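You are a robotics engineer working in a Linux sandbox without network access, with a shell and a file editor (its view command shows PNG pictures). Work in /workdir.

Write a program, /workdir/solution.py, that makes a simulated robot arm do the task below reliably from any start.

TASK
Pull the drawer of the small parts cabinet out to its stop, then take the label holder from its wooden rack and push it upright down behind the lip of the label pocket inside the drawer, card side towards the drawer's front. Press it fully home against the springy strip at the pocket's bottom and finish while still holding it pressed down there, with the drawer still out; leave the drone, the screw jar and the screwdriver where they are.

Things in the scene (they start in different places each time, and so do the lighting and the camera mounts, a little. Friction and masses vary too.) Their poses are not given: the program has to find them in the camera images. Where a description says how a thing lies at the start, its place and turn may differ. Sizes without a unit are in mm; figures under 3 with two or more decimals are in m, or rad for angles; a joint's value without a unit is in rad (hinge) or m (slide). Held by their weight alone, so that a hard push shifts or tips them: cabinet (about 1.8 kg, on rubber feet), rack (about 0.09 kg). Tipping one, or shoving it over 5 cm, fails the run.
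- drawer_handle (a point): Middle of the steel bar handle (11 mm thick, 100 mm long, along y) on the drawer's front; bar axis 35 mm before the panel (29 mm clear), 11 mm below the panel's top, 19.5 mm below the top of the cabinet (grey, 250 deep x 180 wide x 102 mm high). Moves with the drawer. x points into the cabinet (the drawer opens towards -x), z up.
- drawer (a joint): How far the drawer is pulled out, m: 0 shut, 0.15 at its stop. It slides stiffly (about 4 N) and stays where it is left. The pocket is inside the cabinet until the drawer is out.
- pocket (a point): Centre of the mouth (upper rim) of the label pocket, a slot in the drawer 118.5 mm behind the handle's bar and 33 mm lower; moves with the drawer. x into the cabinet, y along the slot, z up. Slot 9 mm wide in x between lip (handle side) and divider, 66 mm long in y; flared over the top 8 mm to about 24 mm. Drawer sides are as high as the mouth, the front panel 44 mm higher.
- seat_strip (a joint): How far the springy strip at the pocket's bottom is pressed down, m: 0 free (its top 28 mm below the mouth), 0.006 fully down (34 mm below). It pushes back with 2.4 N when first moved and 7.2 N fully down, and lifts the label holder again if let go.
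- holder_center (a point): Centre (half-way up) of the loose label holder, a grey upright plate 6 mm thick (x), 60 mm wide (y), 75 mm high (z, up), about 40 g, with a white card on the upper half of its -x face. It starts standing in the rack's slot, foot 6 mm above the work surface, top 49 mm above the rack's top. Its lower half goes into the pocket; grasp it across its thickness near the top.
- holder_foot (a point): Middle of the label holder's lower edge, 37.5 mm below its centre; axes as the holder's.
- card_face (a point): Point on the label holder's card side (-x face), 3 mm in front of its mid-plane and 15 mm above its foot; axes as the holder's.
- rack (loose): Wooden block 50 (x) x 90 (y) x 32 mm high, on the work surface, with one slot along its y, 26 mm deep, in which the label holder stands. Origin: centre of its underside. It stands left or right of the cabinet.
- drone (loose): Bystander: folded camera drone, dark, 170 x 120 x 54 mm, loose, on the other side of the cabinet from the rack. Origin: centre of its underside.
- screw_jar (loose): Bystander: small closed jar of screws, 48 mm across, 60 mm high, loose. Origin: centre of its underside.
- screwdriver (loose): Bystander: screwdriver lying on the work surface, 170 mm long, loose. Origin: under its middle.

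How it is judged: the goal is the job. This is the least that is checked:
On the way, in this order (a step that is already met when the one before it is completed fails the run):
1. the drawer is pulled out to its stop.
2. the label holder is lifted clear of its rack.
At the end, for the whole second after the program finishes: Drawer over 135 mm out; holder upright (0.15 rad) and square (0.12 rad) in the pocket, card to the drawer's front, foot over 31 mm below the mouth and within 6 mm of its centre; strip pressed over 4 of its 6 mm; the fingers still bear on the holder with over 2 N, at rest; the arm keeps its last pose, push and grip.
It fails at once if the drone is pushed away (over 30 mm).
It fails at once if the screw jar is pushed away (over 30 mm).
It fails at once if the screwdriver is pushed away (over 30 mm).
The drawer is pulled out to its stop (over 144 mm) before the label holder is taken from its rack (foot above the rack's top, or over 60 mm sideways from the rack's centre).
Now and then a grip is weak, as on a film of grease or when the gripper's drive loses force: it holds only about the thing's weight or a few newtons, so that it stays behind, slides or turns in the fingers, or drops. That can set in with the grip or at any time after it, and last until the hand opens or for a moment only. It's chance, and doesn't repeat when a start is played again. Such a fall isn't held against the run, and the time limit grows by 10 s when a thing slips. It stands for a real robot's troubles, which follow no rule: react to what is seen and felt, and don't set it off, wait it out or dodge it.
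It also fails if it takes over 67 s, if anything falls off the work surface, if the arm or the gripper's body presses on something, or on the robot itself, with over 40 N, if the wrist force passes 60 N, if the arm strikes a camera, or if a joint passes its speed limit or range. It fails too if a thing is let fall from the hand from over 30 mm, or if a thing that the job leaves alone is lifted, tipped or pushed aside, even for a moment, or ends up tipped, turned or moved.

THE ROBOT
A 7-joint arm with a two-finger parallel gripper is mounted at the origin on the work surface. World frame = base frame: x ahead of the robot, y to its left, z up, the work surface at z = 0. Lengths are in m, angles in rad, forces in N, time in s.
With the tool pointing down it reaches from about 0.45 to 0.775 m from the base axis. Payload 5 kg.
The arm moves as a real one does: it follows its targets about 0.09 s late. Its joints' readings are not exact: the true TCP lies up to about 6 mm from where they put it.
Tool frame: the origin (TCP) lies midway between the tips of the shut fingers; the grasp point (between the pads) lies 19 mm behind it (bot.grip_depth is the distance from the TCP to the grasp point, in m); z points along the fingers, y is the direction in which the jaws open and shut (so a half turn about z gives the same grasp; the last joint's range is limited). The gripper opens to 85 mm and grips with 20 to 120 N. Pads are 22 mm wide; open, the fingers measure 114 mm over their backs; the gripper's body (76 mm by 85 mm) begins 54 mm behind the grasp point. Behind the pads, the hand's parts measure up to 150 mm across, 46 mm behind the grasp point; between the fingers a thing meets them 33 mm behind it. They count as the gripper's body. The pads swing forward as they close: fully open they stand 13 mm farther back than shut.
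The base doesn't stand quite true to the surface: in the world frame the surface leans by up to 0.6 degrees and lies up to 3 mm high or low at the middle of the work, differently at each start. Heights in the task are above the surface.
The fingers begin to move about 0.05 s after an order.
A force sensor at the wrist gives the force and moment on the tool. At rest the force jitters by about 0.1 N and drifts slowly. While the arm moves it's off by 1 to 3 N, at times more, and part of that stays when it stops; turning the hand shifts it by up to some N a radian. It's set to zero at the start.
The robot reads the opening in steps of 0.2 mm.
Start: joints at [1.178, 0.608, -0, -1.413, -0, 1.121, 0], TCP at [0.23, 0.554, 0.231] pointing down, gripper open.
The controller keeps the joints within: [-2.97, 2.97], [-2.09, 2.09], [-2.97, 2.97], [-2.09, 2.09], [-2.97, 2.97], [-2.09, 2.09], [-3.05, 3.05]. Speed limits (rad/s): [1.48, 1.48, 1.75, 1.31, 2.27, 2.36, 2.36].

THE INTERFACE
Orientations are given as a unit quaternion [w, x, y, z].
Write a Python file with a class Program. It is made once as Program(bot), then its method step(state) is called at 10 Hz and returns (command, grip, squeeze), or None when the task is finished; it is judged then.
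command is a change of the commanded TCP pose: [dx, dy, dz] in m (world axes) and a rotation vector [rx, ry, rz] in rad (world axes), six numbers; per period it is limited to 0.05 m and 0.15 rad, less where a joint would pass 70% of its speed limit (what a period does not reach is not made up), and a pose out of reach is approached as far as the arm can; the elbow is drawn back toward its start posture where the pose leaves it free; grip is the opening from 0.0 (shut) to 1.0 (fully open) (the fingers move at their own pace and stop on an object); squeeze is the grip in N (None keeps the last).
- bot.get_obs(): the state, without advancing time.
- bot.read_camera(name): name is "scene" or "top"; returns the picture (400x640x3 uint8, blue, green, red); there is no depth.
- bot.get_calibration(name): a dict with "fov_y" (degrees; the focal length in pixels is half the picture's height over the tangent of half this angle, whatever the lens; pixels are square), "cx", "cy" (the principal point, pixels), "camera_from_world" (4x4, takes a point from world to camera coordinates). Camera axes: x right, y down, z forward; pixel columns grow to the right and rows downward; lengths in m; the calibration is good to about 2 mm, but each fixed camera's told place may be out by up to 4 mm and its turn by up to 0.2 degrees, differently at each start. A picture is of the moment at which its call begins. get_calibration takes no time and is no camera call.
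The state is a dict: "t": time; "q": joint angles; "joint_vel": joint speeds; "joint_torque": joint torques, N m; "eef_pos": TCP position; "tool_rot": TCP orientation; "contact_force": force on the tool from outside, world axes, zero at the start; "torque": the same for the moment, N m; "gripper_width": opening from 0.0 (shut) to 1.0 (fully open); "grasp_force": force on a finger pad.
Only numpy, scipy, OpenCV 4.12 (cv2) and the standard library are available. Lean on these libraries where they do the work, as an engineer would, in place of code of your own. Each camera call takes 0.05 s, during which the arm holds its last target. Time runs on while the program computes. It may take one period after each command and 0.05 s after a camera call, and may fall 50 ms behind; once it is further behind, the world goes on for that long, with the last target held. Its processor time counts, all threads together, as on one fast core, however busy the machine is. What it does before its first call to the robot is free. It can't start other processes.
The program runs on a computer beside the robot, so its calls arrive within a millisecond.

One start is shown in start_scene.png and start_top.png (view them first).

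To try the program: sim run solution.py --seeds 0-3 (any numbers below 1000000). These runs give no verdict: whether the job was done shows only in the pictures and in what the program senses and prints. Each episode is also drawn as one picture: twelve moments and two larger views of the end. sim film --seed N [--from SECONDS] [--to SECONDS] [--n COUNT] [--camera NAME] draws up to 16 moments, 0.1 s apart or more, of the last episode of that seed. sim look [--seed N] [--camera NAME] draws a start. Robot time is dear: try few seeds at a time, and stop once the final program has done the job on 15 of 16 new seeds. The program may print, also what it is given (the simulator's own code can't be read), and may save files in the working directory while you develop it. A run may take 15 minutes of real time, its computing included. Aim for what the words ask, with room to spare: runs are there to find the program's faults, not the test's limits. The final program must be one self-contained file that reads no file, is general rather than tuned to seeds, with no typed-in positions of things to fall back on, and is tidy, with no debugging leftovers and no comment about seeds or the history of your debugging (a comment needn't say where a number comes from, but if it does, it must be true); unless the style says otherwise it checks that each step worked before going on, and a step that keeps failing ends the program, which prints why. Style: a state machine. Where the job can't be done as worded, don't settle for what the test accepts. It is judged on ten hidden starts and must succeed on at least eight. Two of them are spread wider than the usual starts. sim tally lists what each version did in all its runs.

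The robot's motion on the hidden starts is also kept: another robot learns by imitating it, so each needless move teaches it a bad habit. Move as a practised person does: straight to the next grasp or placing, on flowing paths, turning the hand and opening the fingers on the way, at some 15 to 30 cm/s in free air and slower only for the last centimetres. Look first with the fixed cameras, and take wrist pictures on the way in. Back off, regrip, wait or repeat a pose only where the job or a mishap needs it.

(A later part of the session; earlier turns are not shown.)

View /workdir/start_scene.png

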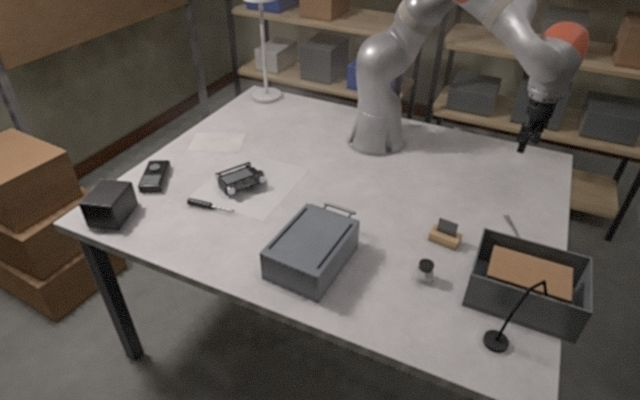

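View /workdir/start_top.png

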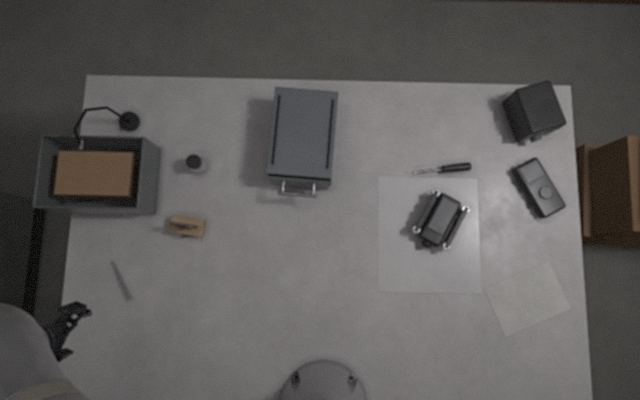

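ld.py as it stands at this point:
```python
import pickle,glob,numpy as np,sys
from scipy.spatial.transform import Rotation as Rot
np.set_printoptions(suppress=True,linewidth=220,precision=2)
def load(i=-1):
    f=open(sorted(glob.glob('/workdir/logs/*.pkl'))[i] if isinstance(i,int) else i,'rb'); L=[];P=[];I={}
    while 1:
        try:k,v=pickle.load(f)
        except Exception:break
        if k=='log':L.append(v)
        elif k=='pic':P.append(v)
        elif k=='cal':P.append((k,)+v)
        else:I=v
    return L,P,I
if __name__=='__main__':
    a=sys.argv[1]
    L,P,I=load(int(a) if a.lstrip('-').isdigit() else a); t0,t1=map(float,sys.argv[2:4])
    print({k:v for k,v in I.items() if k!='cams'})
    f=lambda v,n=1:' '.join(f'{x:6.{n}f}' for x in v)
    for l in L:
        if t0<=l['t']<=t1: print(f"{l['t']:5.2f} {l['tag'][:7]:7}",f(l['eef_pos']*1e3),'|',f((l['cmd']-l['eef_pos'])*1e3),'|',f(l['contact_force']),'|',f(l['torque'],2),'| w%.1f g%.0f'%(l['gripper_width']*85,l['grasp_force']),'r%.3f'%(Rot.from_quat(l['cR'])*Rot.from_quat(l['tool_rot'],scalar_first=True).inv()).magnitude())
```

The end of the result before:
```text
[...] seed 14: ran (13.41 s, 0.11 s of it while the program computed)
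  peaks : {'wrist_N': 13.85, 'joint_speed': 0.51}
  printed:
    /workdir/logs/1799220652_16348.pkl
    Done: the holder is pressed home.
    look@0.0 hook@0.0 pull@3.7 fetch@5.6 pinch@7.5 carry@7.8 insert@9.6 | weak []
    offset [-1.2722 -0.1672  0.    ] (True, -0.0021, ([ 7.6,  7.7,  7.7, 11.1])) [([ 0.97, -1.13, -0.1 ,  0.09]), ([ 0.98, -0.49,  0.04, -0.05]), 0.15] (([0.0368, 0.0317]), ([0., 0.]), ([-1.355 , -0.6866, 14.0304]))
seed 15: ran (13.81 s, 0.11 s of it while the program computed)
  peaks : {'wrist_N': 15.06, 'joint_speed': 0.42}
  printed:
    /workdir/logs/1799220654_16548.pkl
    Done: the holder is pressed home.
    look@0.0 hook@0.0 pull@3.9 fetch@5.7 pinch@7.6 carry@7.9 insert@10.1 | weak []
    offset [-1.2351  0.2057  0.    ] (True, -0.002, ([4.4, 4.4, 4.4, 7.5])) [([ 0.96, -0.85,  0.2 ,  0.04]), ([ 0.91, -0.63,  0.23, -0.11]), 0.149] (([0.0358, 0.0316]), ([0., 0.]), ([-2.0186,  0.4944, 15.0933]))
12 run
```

```bash
cd /workdir; python3 ld.py logs/1799220643_15076.pkl 7.5 14 | cut -c1-150; python3 ld.py logs/1799220652_16348.pkl 3 6| cut -c1-150; python3 ld.py logs/1799220642_14794.pkl 9.5 14| cut -c1-150; python3 ld.py logs/1799220652_16294.pkl 11.3 14| cut -c1-150;  sim film --seed 11 --from 7.8 --to 13.4 --n 12
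```

```text
{'lid': array([ 0.73, -0.09,  0.1 ]), 'yaw': np.float64(-0.16842116035056728), 'travel': np.float64(0.14500000000000016), 'rack': array([ 0.46,  0.17,
 7.51 fetch    457.0  172.9   58.0 |    0.0   -0.0   -7.2 |   -0.2    0.4   -0.1 |  -0.01  -0.02   0.00 | w35.9 g0 r0.000
 7.61 pinch    456.9  172.9   50.6 |    0.1    0.0   -3.1 |   -0.2   -0.1   -1.0 |  -0.01   0.02   0.01 | w35.9 g0 r0.000
 7.71 pinch    456.9  172.9   47.7 |    0.1    0.0   -0.3 |    0.3   -0.0   -0.3 |   0.01  -0.01   0.01 | w30.2 g0 r0.000
 7.91 carry    457.0  172.9   47.4 |    0.0    0.0    0.0 |   -0.1   -0.4   -0.1 |  -0.01   0.02   0.00 | w5.3 g42 r0.000
 8.01 carry    457.0  172.9   48.4 |    0.1    0.0    2.2 |   -0.0   -0.2   -0.7 |  -0.02  -0.02   0.01 | w5.3 g42 r0.000
 8.11 carry    456.9  172.9   53.3 |    0.1    0.1    6.7 |    0.6   -0.1   -1.0 |  -0.00   0.01  -0.02 | w5.3 g42 r0.000
 8.21 carry    457.0  172.9   63.5 |    0.1    0.1   10.2 |    0.3   -0.3   -0.7 |  -0.00  -0.00   0.00 | w5.9 g5 r0.000
 8.31 carry    457.0  172.9   78.8 |    0.0    0.1   14.8 |    1.0    0.0   -1.5 |  -0.00   0.01   0.01 | w5.9 g4 r0.001
 8.41 carry    457.4  172.2  100.0 |    0.4   -1.3   19.2 |    0.1   -0.1   -0.7 |   0.01  -0.00   0.00 | w5.9 g4 r0.017
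 8.51 carry    459.1  167.9  124.7 |    2.2   -7.0   18.8 |    0.4    0.9   -1.2 |   0.08   0.02  -0.01 | w5.9 g4 r0.045
 8.61 carry    463.7  155.7  146.7 |    4.6  -14.3   13.3 |   -0.8    0.7    1.1 |   0.08   0.01   0.00 | w5.9 g4 r0.061
 8.71 carry    471.0  135.5  160.6 |    6.0  -18.4    5.7 |   -1.1    0.6    1.2 |   0.03   0.01   0.01 | w5.9 g4 r0.071
 8.81 carry    479.6  111.3  165.8 |    6.4  -19.4    0.9 |   -0.3   -0.6    1.7 |   0.02  -0.00   0.02 | w5.9 g4 r0.076
 8.91 carry    488.4   86.2  166.6 |    6.6  -19.5    0.1 |   -0.0   -0.7    0.1 |  -0.01  -0.02   0.00 | w5.9 g4 r0.079
 9.01 carry    497.3   61.1  166.7 |    6.7  -19.5    0.0 |    0.1   -1.0   -0.2 |  -0.00   0.01  -0.01 | w5.9 g4 r0.077
 9.11 carry    506.3   35.9  166.7 |    6.7  -19.5    0.0 |   -0.4   -1.1   -0.3 |   0.01  -0.02   0.02 | w5.9 g4 r0.072
 9.21 carry    515.3   10.8  166.6 |    6.7  -19.5    0.1 |    1.4   -1.8    0.7 |  -0.01   0.00  -0.01 | w5.9 g4 r0.062
 9.31 carry    524.3  -14.2  165.4 |    6.5  -19.2   -3.0 |   -0.3    0.9    0.7 |   0.01  -0.01  -0.01 | w5.9 g4 r0.049
 9.41 carry    532.4  -36.5  157.4 |    4.2  -13.2  -12.3 |    0.7   -0.8    1.6 |  -0.07  -0.04  -0.01 | w5.9 g4 r0.019
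 9.51 carry    536.8  -49.6  140.7 |    1.2   -3.9  -14.1 |    1.3   -1.9   -0.5 |  -0.10  -0.03  -0.00 | w5.9 g4 r0.002
 9.61 carry    537.8  -53.3  124.2 |    0.2   -0.4  -10.1 |    0.1   -0.5   -0.8 |  -0.02  -0.03   0.00 | w5.9 g4 r0.000
 9.71 carry    537.9  -53.7  113.0 |    0.1   -0.0   -5.7 |   -0.1   -0.0   -1.2 |   0.01  -0.01  -0.01 | w5.9 g4 r0.000
 9.81 insert   537.9  -53.7  106.2 |    0.1   -0.0   -4.0 |    0.4   -0.6   -0.2 |   0.02   0.01   0.01 | w5.9 g4 r0.000
 9.91 insert   538.0  -53.7  101.6 |    0.1   -0.0   -2.5 |   -0.4   -0.4   -0.3 |   0.02   0.01   0.01 | w5.9 g4 r0.000
10.01 insert   538.0  -53.7   98.5 |    0.0    0.0   -2.3 |   -0.0    0.3   -0.1 |   0.01  -0.01  -0.00 | w5.9 g4 r0.000
10.11 insert   538.0  -53.7   95.5 |    0.0   -0.0   -2.3 |    0.4    0.2    0.1 |   0.01   0.00  -0.01 | w5.9 g4 r0.000
10.21 insert   538.0  -53.7   92.5 |    0.0   -0.0   -2.3 |    0.7   -0.7   -0.1 |   0.00   0.00  -0.02 | w5.9 g4 r0.000
10.31 insert   538.0  -53.7   89.5 |    0.0   -0.0   -2.3 |    0.4   -0.2   -0.1 |  -0.01  -0.00   0.01 | w5.9 g4 r0.000
10.41 insert   538.0  -53.7   86.5 |    0.0    0.0   -2.3 |    0.1   -0.1   -0.5 |   0.01  -0.01   0.02 | w5.9 g4 r0.000
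10.51 insert   538.0  -53.7   83.5 |   -0.0   -0.0   -2.3 |    0.6    0.3    0.3 |   0.02   0.01  -0.01 | w5.9 g4 r0.000
10.61 insert   538.2  -53.6   80.8 |   -0.2   -0.1   -2.6 |   -4.4    2.6   20.1 |  -0.06   1.25  -0.16 | w5.3 g48 r0.000
10.71 insert   537.6  -53.4   78.9 |   -0.8    0.6   -0.2 |   -1.5   -0.2   11.1 |  -0.39   0.48  -0.07 | w5.3 g47 r0.000
10.81 insert   537.0  -53.0   79.2 |   -1.6    0.5   -0.0 |    2.9   -1.8   12.7 |  -0.76  -0.55   0.09 | w5.3 g47 r0.001
10.91 insert   536.6  -52.9   79.8 |    0.1   -0.3   -0.1 |    2.1    0.1   12.7 |  -0.37  -0.49   0.07 | w5.3 g47 r0.002
11.01 insert   537.4  -52.9   80.2 |    0.7    0.4   -0.0 |   -1.9   -0.1   14.7 |  -0.43   0.57  -0.07 | w5.3 g47 r0.001
11.11 insert   537.7  -52.7   80.7 |   -1.1    0.5    0.0 |   -0.9   -2.6   13.8 |  -1.06   0.36  -0.03 | w5.3 g47 r0.001
11.21 insert   537.1  -52.8   81.2 |   -1.4   -0.7   -0.1 |    4.5    0.3   11.2 |  -0.26  -1.06  -0.01 | w5.3 g46 r0.002
11.31 insert   537.1  -53.1   81.8 |    0.1   -0.0   -0.1 |    3.2    3.1   12.1 |   0.48  -0.70   0.01 | w5.3 g47 r0.002
11.41 insert   537.6  -52.7   82.1 |    0.5    0.8    0.1 |   -0.7   -1.3    5.4 |  -0.42   0.22  -0.02 | w5.3 g46 r0.001
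11.51 insert   538.1  -52.1   82.1 |   -0.0    0.2   -0.3 |    0.2   -0.9    3.5 |  -0.25   0.12  -0.03 | w5.3 g45 r0.000
11.61 insert   538.2  -52.0   81.8 |   -0.1    0.1   -0.9 |   -0.7    0.0   10.5 |  -0.29   0.35  -0.05 | w5.3 g46 r0.000
11.71 insert   538.3  -52.0   81.3 |   -0.2    0.0   -0.4 |   -1.8    0.2   14.7 |  -0.36   0.64  -0.09 | w5.3 g47 r0.000
11.81 insert   538.3  -52.0   81.2 |   -0.2    0.0   -0.4 |   -2.1    0.5   15.1 |  -0.37   0.67  -0.10 | w5.3 g47 r0.000
11.91 insert   538.3  -52.0   81.2 |   -0.2    0.0   -0.4 |   -2.2    0.3   15.1 |  -0.39   0.69  -0.10 | w5.3 g47 r0.000
12.01 insert   538.3  -52.0   81.2 |   -0.2    0.0   -0.4 |   -2.0    0.6   15.0 |  -0.38   0.67  -0.10 | w5.3 g47 r0.000
{'lid': array([0.7 , 0.07, 0.1 ]), 'yaw': np.float64(0.13067118144295414), 'travel': np.float64(0.15000000000000016), 'rack': array([ 0.54, -0.17, -0.
 3.01 hook     525.4   47.3  103.7 |    0.1    0.0   -3.7 |   -0.4    0.3   -0.7 |   0.01   0.00   0.00 | w35.9 g0 r0.000
 3.11 hook     525.5   47.3   98.9 |    0.0    0.0   -3.4 |    0.3   -0.2   -0.7 |   0.01   0.01  -0.01 | w35.9 g0 r0.000
 3.21 hook     525.5   47.3   94.5 |    0.0    0.0   -3.4 |    0.0    0.3    0.2 |  -0.00  -0.00  -0.01 | w35.9 g0 r0.000
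 3.31 hook     525.5   47.3   90.0 |   -0.0    0.0   -3.4 |    0.3    0.2    0.5 |  -0.01   0.02  -0.01 | w35.9 g0 r0.000
 3.41 hook     525.5   47.3   85.6 |   -0.0    0.0   -3.4 |   -0.1    0.8    0.9 |   0.00   0.06  -0.01 | w35.9 g0 r0.000
 3.51 hook     525.4   47.3   81.2 |    0.2    0.0   -3.4 |   -2.8   -0.4    2.5 |  -0.07   0.55  -0.01 | w35.9 g2 r0.001
 3.61 hook     525.3   47.3   76.7 |    0.2    0.0   -3.4 |   -3.9    0.1    3.7 |  -0.10   0.68   0.01 | w35.9 g2 r0.001
 3.71 pull     525.3   47.3   72.8 |    0.3    0.0   -2.4 |   -4.3   -0.2    2.8 |  -0.07   0.66  -0.01 | w35.9 g2 r0.001
 3.81 pull     524.0   47.1   70.6 |   -2.8   -0.4   -0.3 |    1.0    0.2   -0.3 |  -0.01  -0.04   0.01 | w35.9 g0 r0.000
 3.91 pull     520.1   46.6   70.2 |   -3.4   -0.5   -0.1 |   -0.1    0.5   -0.0 |  -0.01  -0.00   0.01 | w35.9 g0 r0.000
 4.01 pull     515.5   46.0   70.1 |   -3.9   -0.5   -0.1 |    0.4    0.0    0.3 |  -0.00  -0.02   0.01 | w35.9 g0 r0.000
 4.11 pull     508.9   45.1   69.9 |   -7.4   -1.0   -0.2 |    9.1    2.0   -3.1 |   0.33  -2.41  -0.04 | w36.1 g6 r0.000
 4.21 pull     498.4   43.7   69.7 |  -11.3   -1.5   -0.4 |    5.4    1.5    0.8 |   0.27  -1.03  -0.02 | w35.9 g3 r0.002
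 4.31 pull     484.3   41.9   69.4 |  -11.9   -1.6   -0.5 |    5.2    1.5    3.6 |   0.35  -1.03   0.00 | w36.1 g2 r0.002
 4.41 pull     469.8   40.0   69.0 |  -11.9   -1.6   -0.5 |    4.6    2.2    2.8 |   0.32  -1.04  -0.00 | w36.1 g2 r0.002
 4.51 pull     455.1   38.1   68.6 |  -11.9   -1.6   -0.5 |    5.0    1.8    4.7 |   0.29  -1.03  -0.00 | w36.1 g2 r0.002
 4.61 pull     440.5   36.1   68.1 |  -11.9   -1.6   -0.5 |    4.5    0.9    3.8 |   0.29  -1.03  -0.00 | w36.1 g2 r0.002
 4.71 pull     425.8   34.2   67.7 |  -11.9   -1.6   -0.5 |    4.7    1.4    3.2 |   0.24  -1.02  -0.02 | w36.1 g2 r0.008
 4.81 pull     410.9   32.2   67.2 |  -11.5   -1.5   -0.4 |    3.7    1.8    2.7 |   0.18  -0.96  -0.02 | w36.1 g2 r0.035
 4.91 pull     397.8   30.5   66.8 |   -9.2   -1.2   -0.3 |    3.7    1.1    2.7 |   0.14  -0.95  -0.03 | w35.9 g2 r0.030
 5.01 pull     388.7   29.3   66.6 |   -4.8   -0.6   -0.2 |    3.3    0.4    2.5 |   0.15  -0.88  -0.03 | w35.9 g2 r0.016
 5.11 pull     384.2   28.7   66.5 |   -2.4   -0.3   -0.1 |    4.7    0.6    2.3 |   0.14  -0.87  -0.03 | w35.9 g2 r0.008
 5.21 pull     381.9   28.5   66.5 |   -2.1   -0.3   -0.1 |    4.0    1.0    2.6 |   0.15  -0.92  -0.02 | w35.9 g2 r0.007
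 5.31 pull     379.9   28.2   66.5 |   -2.0   -0.3   -0.1 |    4.0    1.2    2.1 |   0.24  -0.93  -0.03 | w35.9 g2 r0.006
 5.41 pull     377.9   27.9   66.5 |   -2.0   -0.3   -0.1 |    3.9    1.0    2.6 |   0.21  -0.93  -0.03 | w35.9 g2 r0.006
 5.51 pull     376.2   27.7   66.5 |   -2.2   -0.2   -0.1 |    7.9    1.0    1.9 |   0.18  -1.67  -0.03 | w36.1 g4 r0.007
 5.61 fetch    375.6   27.6   66.5 |    0.4    0.1   -0.1 |    4.9    0.3    2.1 |   0.10  -1.04  -0.04 | w36.1 g2 r0.002
 5.71 fetch    376.1   27.7   68.0 |    0.8    0.1    3.4 |    0.3   -0.0   -1.0 |   0.01  -0.17   0.02 | w35.9 g0 r0.003
 5.81 fetch    377.4   27.8   74.5 |    1.7    0.1    8.0 |   -0.4    0.2   -1.0 |   0.00  -0.15  -0.01 | w35.9 g0 r0.007
 5.91 fetch    380.0   28.0   87.1 |    2.6    0.2   12.8 |   -0.4    0.7   -1.8 |   0.00  -0.13   0.00 | w35.9 g0 r0.012
{'lid': array([0.66, 0.  , 0.1 ]), 'yaw': np.float64(0.10431925206215506), 'travel': np.float64(0.14800000000000016), 'rack': array([ 0.4 ,  0.21, -0.
 9.50 carry    463.7  -16.3  124.9 |    0.2   -0.5  -10.8 |   -0.2    0.6   -1.1 |  -0.02  -0.02   0.00 | w5.5 g39 r0.001
 9.60 carry    463.7  -16.8  112.9 |    0.2   -0.0   -6.1 |    0.9    0.3   -0.8 |  -0.01   0.00   0.02 | w5.5 g39 r0.001
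 9.70 insert   463.8  -16.8  105.8 |    0.1    0.0   -4.2 |    0.0   -0.3   -0.8 |   0.00   0.02   0.03 | w5.5 g39 r0.000
 9.80 insert   463.8  -16.8  101.0 |    0.1    0.0   -2.5 |    0.7   -0.1   -0.1 |   0.01  -0.00   0.01 | w5.5 g39 r0.000
 9.90 insert   463.8  -16.8   97.9 |    0.0   -0.0   -2.3 |    0.8   -0.1   -0.2 |  -0.00   0.01   0.00 | w5.5 g39 r0.000
10.00 insert   463.8  -16.8   94.9 |    0.0   -0.0   -2.3 |    0.4   -0.0   -0.6 |   0.01   0.00  -0.01 | w5.5 g39 r0.000
10.10 insert   463.8  -16.8   91.9 |    0.0    0.0   -2.3 |    0.1    0.4   -0.1 |   0.01  -0.00  -0.02 | w5.5 g39 r0.000
10.20 insert   463.8  -16.8   88.9 |    0.0    0.0   -2.3 |    0.7   -0.1   -0.2 |  -0.00  -0.00   0.01 | w5.5 g39 r0.000
10.30 insert   464.3  -16.8   86.0 |   -0.5    0.0   -2.5 |    4.5    0.9   15.2 |   0.23  -1.00  -0.06 | w5.5 g42 r0.001
10.40 insert   464.4  -16.7   84.2 |    0.9    0.2   -0.1 |   -2.9   -0.8   13.0 |  -0.16   0.84   0.01 | w5.5 g41 r0.000
10.50 insert   465.1  -16.6   84.3 |   -1.3   -0.1    0.2 |    5.7    0.9   -1.5 |   0.16  -1.24  -0.11 | w5.5 g39 r0.001
10.60 insert   465.1  -16.5   84.7 |    0.2    0.2   -0.1 |    5.3    0.6   -1.0 |   0.10  -1.25  -0.11 | w5.5 g39 r0.002
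10.70 insert   465.8  -16.3   84.6 |    1.0    0.2   -0.0 |    0.2    0.3   -0.3 |   0.00   0.01   0.01 | w5.5 g40 r0.000
10.80 insert   466.7  -16.1   83.6 |    0.1    0.0   -2.0 |    0.8    0.4    0.2 |   0.01  -0.03  -0.01 | w5.5 g40 r0.000
10.90 insert   466.8  -16.1   80.9 |   -0.0    0.0   -2.3 |    0.5    0.0   -0.7 |   0.01  -0.02   0.02 | w5.5 g40 r0.000
11.00 insert   466.8  -16.1   77.9 |    0.0   -0.0   -2.3 |    0.4    0.7   -0.1 |   0.00   0.00   0.01 | w5.5 g40 r0.000
11.10 insert   466.8  -16.1   74.9 |    0.0   -0.0   -2.3 |    0.6    0.3   -0.8 |  -0.00   0.01   0.00 | w5.5 g40 r0.000
11.20 insert   466.8  -16.1   71.9 |    0.0    0.0   -2.3 |    0.2    0.6   -0.4 |  -0.02   0.01  -0.02 | w5.5 g40 r0.000
11.30 insert   466.8  -16.1   68.9 |    0.0   -0.0   -2.3 |    0.7    0.3   -0.2 |  -0.00  -0.00   0.01 | w5.5 g40 r0.000
11.40 insert   466.8  -16.1   65.9 |    0.0    0.0   -2.3 |    0.7    0.3   -0.8 |   0.00  -0.01   0.01 | w5.5 g40 r0.000
11.50 insert   466.8  -16.1   62.9 |   -0.0    0.0   -2.3 |    0.1   -0.0    3.5 |   0.00   0.14   0.01 | w5.5 g40 r0.000
11.60 insert   466.8  -16.1   60.6 |   -0.0    0.0   -1.0 |    0.1    0.0    5.3 |  -0.04   0.15  -0.00 | w5.5 g40 r0.000
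11.70 insert   466.8  -16.1   59.7 |   -0.0    0.0   -0.4 |   -0.3   -0.4    6.5 |   0.00   0.22   0.01 | w5.5 g41 r0.000
11.80 insert   466.8  -16.2   59.3 |   -0.1    0.1   -0.3 |   -0.6   -0.5    8.3 |  -0.13   0.28   0.01 | w5.5 g41 r0.000
11.90 insert   466.9  -16.2   59.2 |   -0.1    0.1   -0.2 |   -1.7   -0.8   13.0 |  -0.16   0.51   0.00 | w5.5 g42 r0.000
12.00 insert   466.9  -16.2   59.2 |   -0.1    0.1   -0.2 |   -1.6   -0.8   13.2 |  -0.13   0.51  -0.00 | w5.5 g42 r0.000
12.10 insert   466.9  -16.2   59.2 |   -0.1    0.1   -0.2 |   -1.8   -0.9   13.4 |  -0.14   0.55   0.01 | w5.5 g42 r0.000
12.20 insert   466.9  -16.2   59.2 |   -0.1    0.1   -0.2 |   -1.8   -0.6   13.1 |  -0.15   0.53   0.00 | w5.5 g42 r0.000
{'lid': array([ 0.74, -0.07,  0.1 ]), 'yaw': np.float64(-0.08480315867873614), 'travel': np.float64(0.14700000000000016), 'rack': array([0.53, 0.36, 0
11.30 carry    548.2  -53.4  115.0 |    0.1    0.0   -5.9 |    0.6    0.7   -0.3 |   0.01  -0.00   0.01 | w5.3 g43 r0.000
11.40 insert   548.2  -53.4  108.1 |    0.1    0.0   -4.1 |    0.5    0.2   -0.3 |   0.02  -0.01   0.01 | w5.3 g43 r0.000
11.50 insert   548.3  -53.4  103.4 |    0.1   -0.0   -2.5 |   -0.1    0.3   -0.9 |  -0.00   0.01  -0.00 | w5.3 g43 r0.000
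11.60 insert   548.3  -53.4  100.3 |    0.0    0.0   -2.3 |    0.2    0.3   -0.3 |   0.00   0.00   0.01 | w5.3 g43 r0.000
11.70 insert   548.3  -53.4   97.3 |    0.0    0.0   -2.3 |    0.2   -0.3   -0.2 |  -0.00   0.00  -0.00 | w5.3 g43 r0.000
11.80 insert   548.3  -53.4   94.3 |    0.0    0.0   -2.3 |    0.0   -0.0   -0.1 |  -0.01   0.02   0.01 | w5.3 g43 r0.000
11.90 insert   548.3  -53.4   91.3 |    0.0    0.0   -2.3 |    0.6   -0.0   -0.2 |  -0.02  -0.02   0.01 | w5.3 g43 r0.000
12.00 insert   548.4  -53.4   88.4 |   -0.1    0.0   -2.4 |   -0.9   -2.0   14.3 |  -0.13   0.35   0.03 | w5.3 g45 r0.000
12.10 insert   548.1  -53.7   86.7 |   -0.6   -0.9   -0.3 |   -1.9    2.1   12.5 |   0.91   0.61   0.08 | w5.3 g45 r0.000
12.20 insert   547.4  -54.2   86.8 |   -1.1    0.5    0.1 |    0.4   -2.1   -0.4 |  -0.58   0.03   0.01 | w5.3 g43 r0.000
12.30 insert   546.6  -54.4   87.0 |   -0.3   -0.8    0.0 |    1.9   -0.7   -0.6 |  -0.26  -0.46  -0.04 | w5.3 g43 r0.000
12.40 insert   546.8  -55.4   87.0 |    0.8   -0.7   -0.0 |    0.1    0.3    0.2 |  -0.01   0.01   0.02 | w5.3 g43 r0.000
12.50 insert   547.6  -56.0   86.0 |    0.0   -0.0   -2.1 |    0.9    0.2    0.3 |  -0.01  -0.01  -0.00 | w5.3 g43 r0.000
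12.60 insert   547.6  -56.0   83.3 |   -0.0    0.0   -2.3 |    0.6    0.3   -0.4 |   0.01   0.00   0.02 | w5.3 g43 r0.000
12.70 insert   547.6  -56.0   80.3 |    0.0    0.0   -2.3 |    0.4    0.2   -0.3 |   0.00   0.03   0.01 | w5.3 g43 r0.000
12.80 insert   547.6  -56.0   77.3 |    0.0    0.0   -2.3 |    0.4    0.3    0.1 |   0.00   0.01   0.01 | w5.3 g43 r0.000
12.90 insert   547.6  -56.0   74.3 |    0.0    0.0   -2.3 |    0.4    0.1    0.1 |  -0.02  -0.01   0.01 | w5.3 g43 r0.000
13.00 insert   547.6  -56.0   71.3 |    0.0    0.0   -2.3 |    0.8    0.4    0.0 |  -0.00  -0.01   0.02 | w5.3 g43 r0.000
13.10 insert   547.6  -56.0   68.3 |    0.0    0.0   -2.3 |    0.3    0.0    2.1 |   0.06   0.03   0.01 | w5.3 g43 r0.000
13.20 insert   547.6  -56.0   66.0 |   -0.0   -0.0   -1.0 |   -0.3    0.2    3.9 |   0.04   0.11   0.01 | w5.3 g43 r0.000
13.30 insert   547.6  -56.0   64.9 |   -0.0   -0.0   -0.9 |   -0.3    0.6    5.1 |   0.03   0.18   0.01 | w5.3 g44 r0.000
13.40 insert   547.6  -56.0   64.1 |   -0.0   -0.0   -0.4 |   -0.3    0.2    5.4 |   0.05   0.23   0.00 | w5.3 g44 r0.000
13.50 insert   547.7  -56.0   63.7 |   -0.1   -0.0   -0.4 |   -0.5    0.4    5.8 |   0.03   0.26   0.01 | w5.3 g44 r0.000
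13.60 insert   547.7  -56.0   63.4 |   -0.1   -0.0   -0.4 |   -0.8    0.5    6.1 |   0.05   0.27   0.01 | w5.3 g44 r0.000
13.70 insert   547.7  -56.0   63.2 |   -0.1   -0.0   -0.4 |   -0.6    0.6    6.6 |   0.04   0.29   0.01 | w5.3 g44 r0.000
13.80 insert   547.7  -56.0   62.9 |   -0.1   -0.0   -0.4 |   -0.8    0.5    6.6 |   0.03   0.30   0.02 | w5.3 g44 r0.000
13.90 insert   547.7  -56.0   62.6 |   -0.1   -0.0   -0.4 |   -0.6    0.6    6.6 |   0.04   0.28   0.01 | w5.3 g44 r0.000
14.00 insert   547.7  -56.0   62.3 |   -0.1   -0.0   -0.4 |   -0.9    0.6    7.9 |   0.04   0.34  -0.00 | w5.3 g44 r0.000
picture: /workdir/pics/part_1_11.png
```

View /workdir/pics/part_1_11.png

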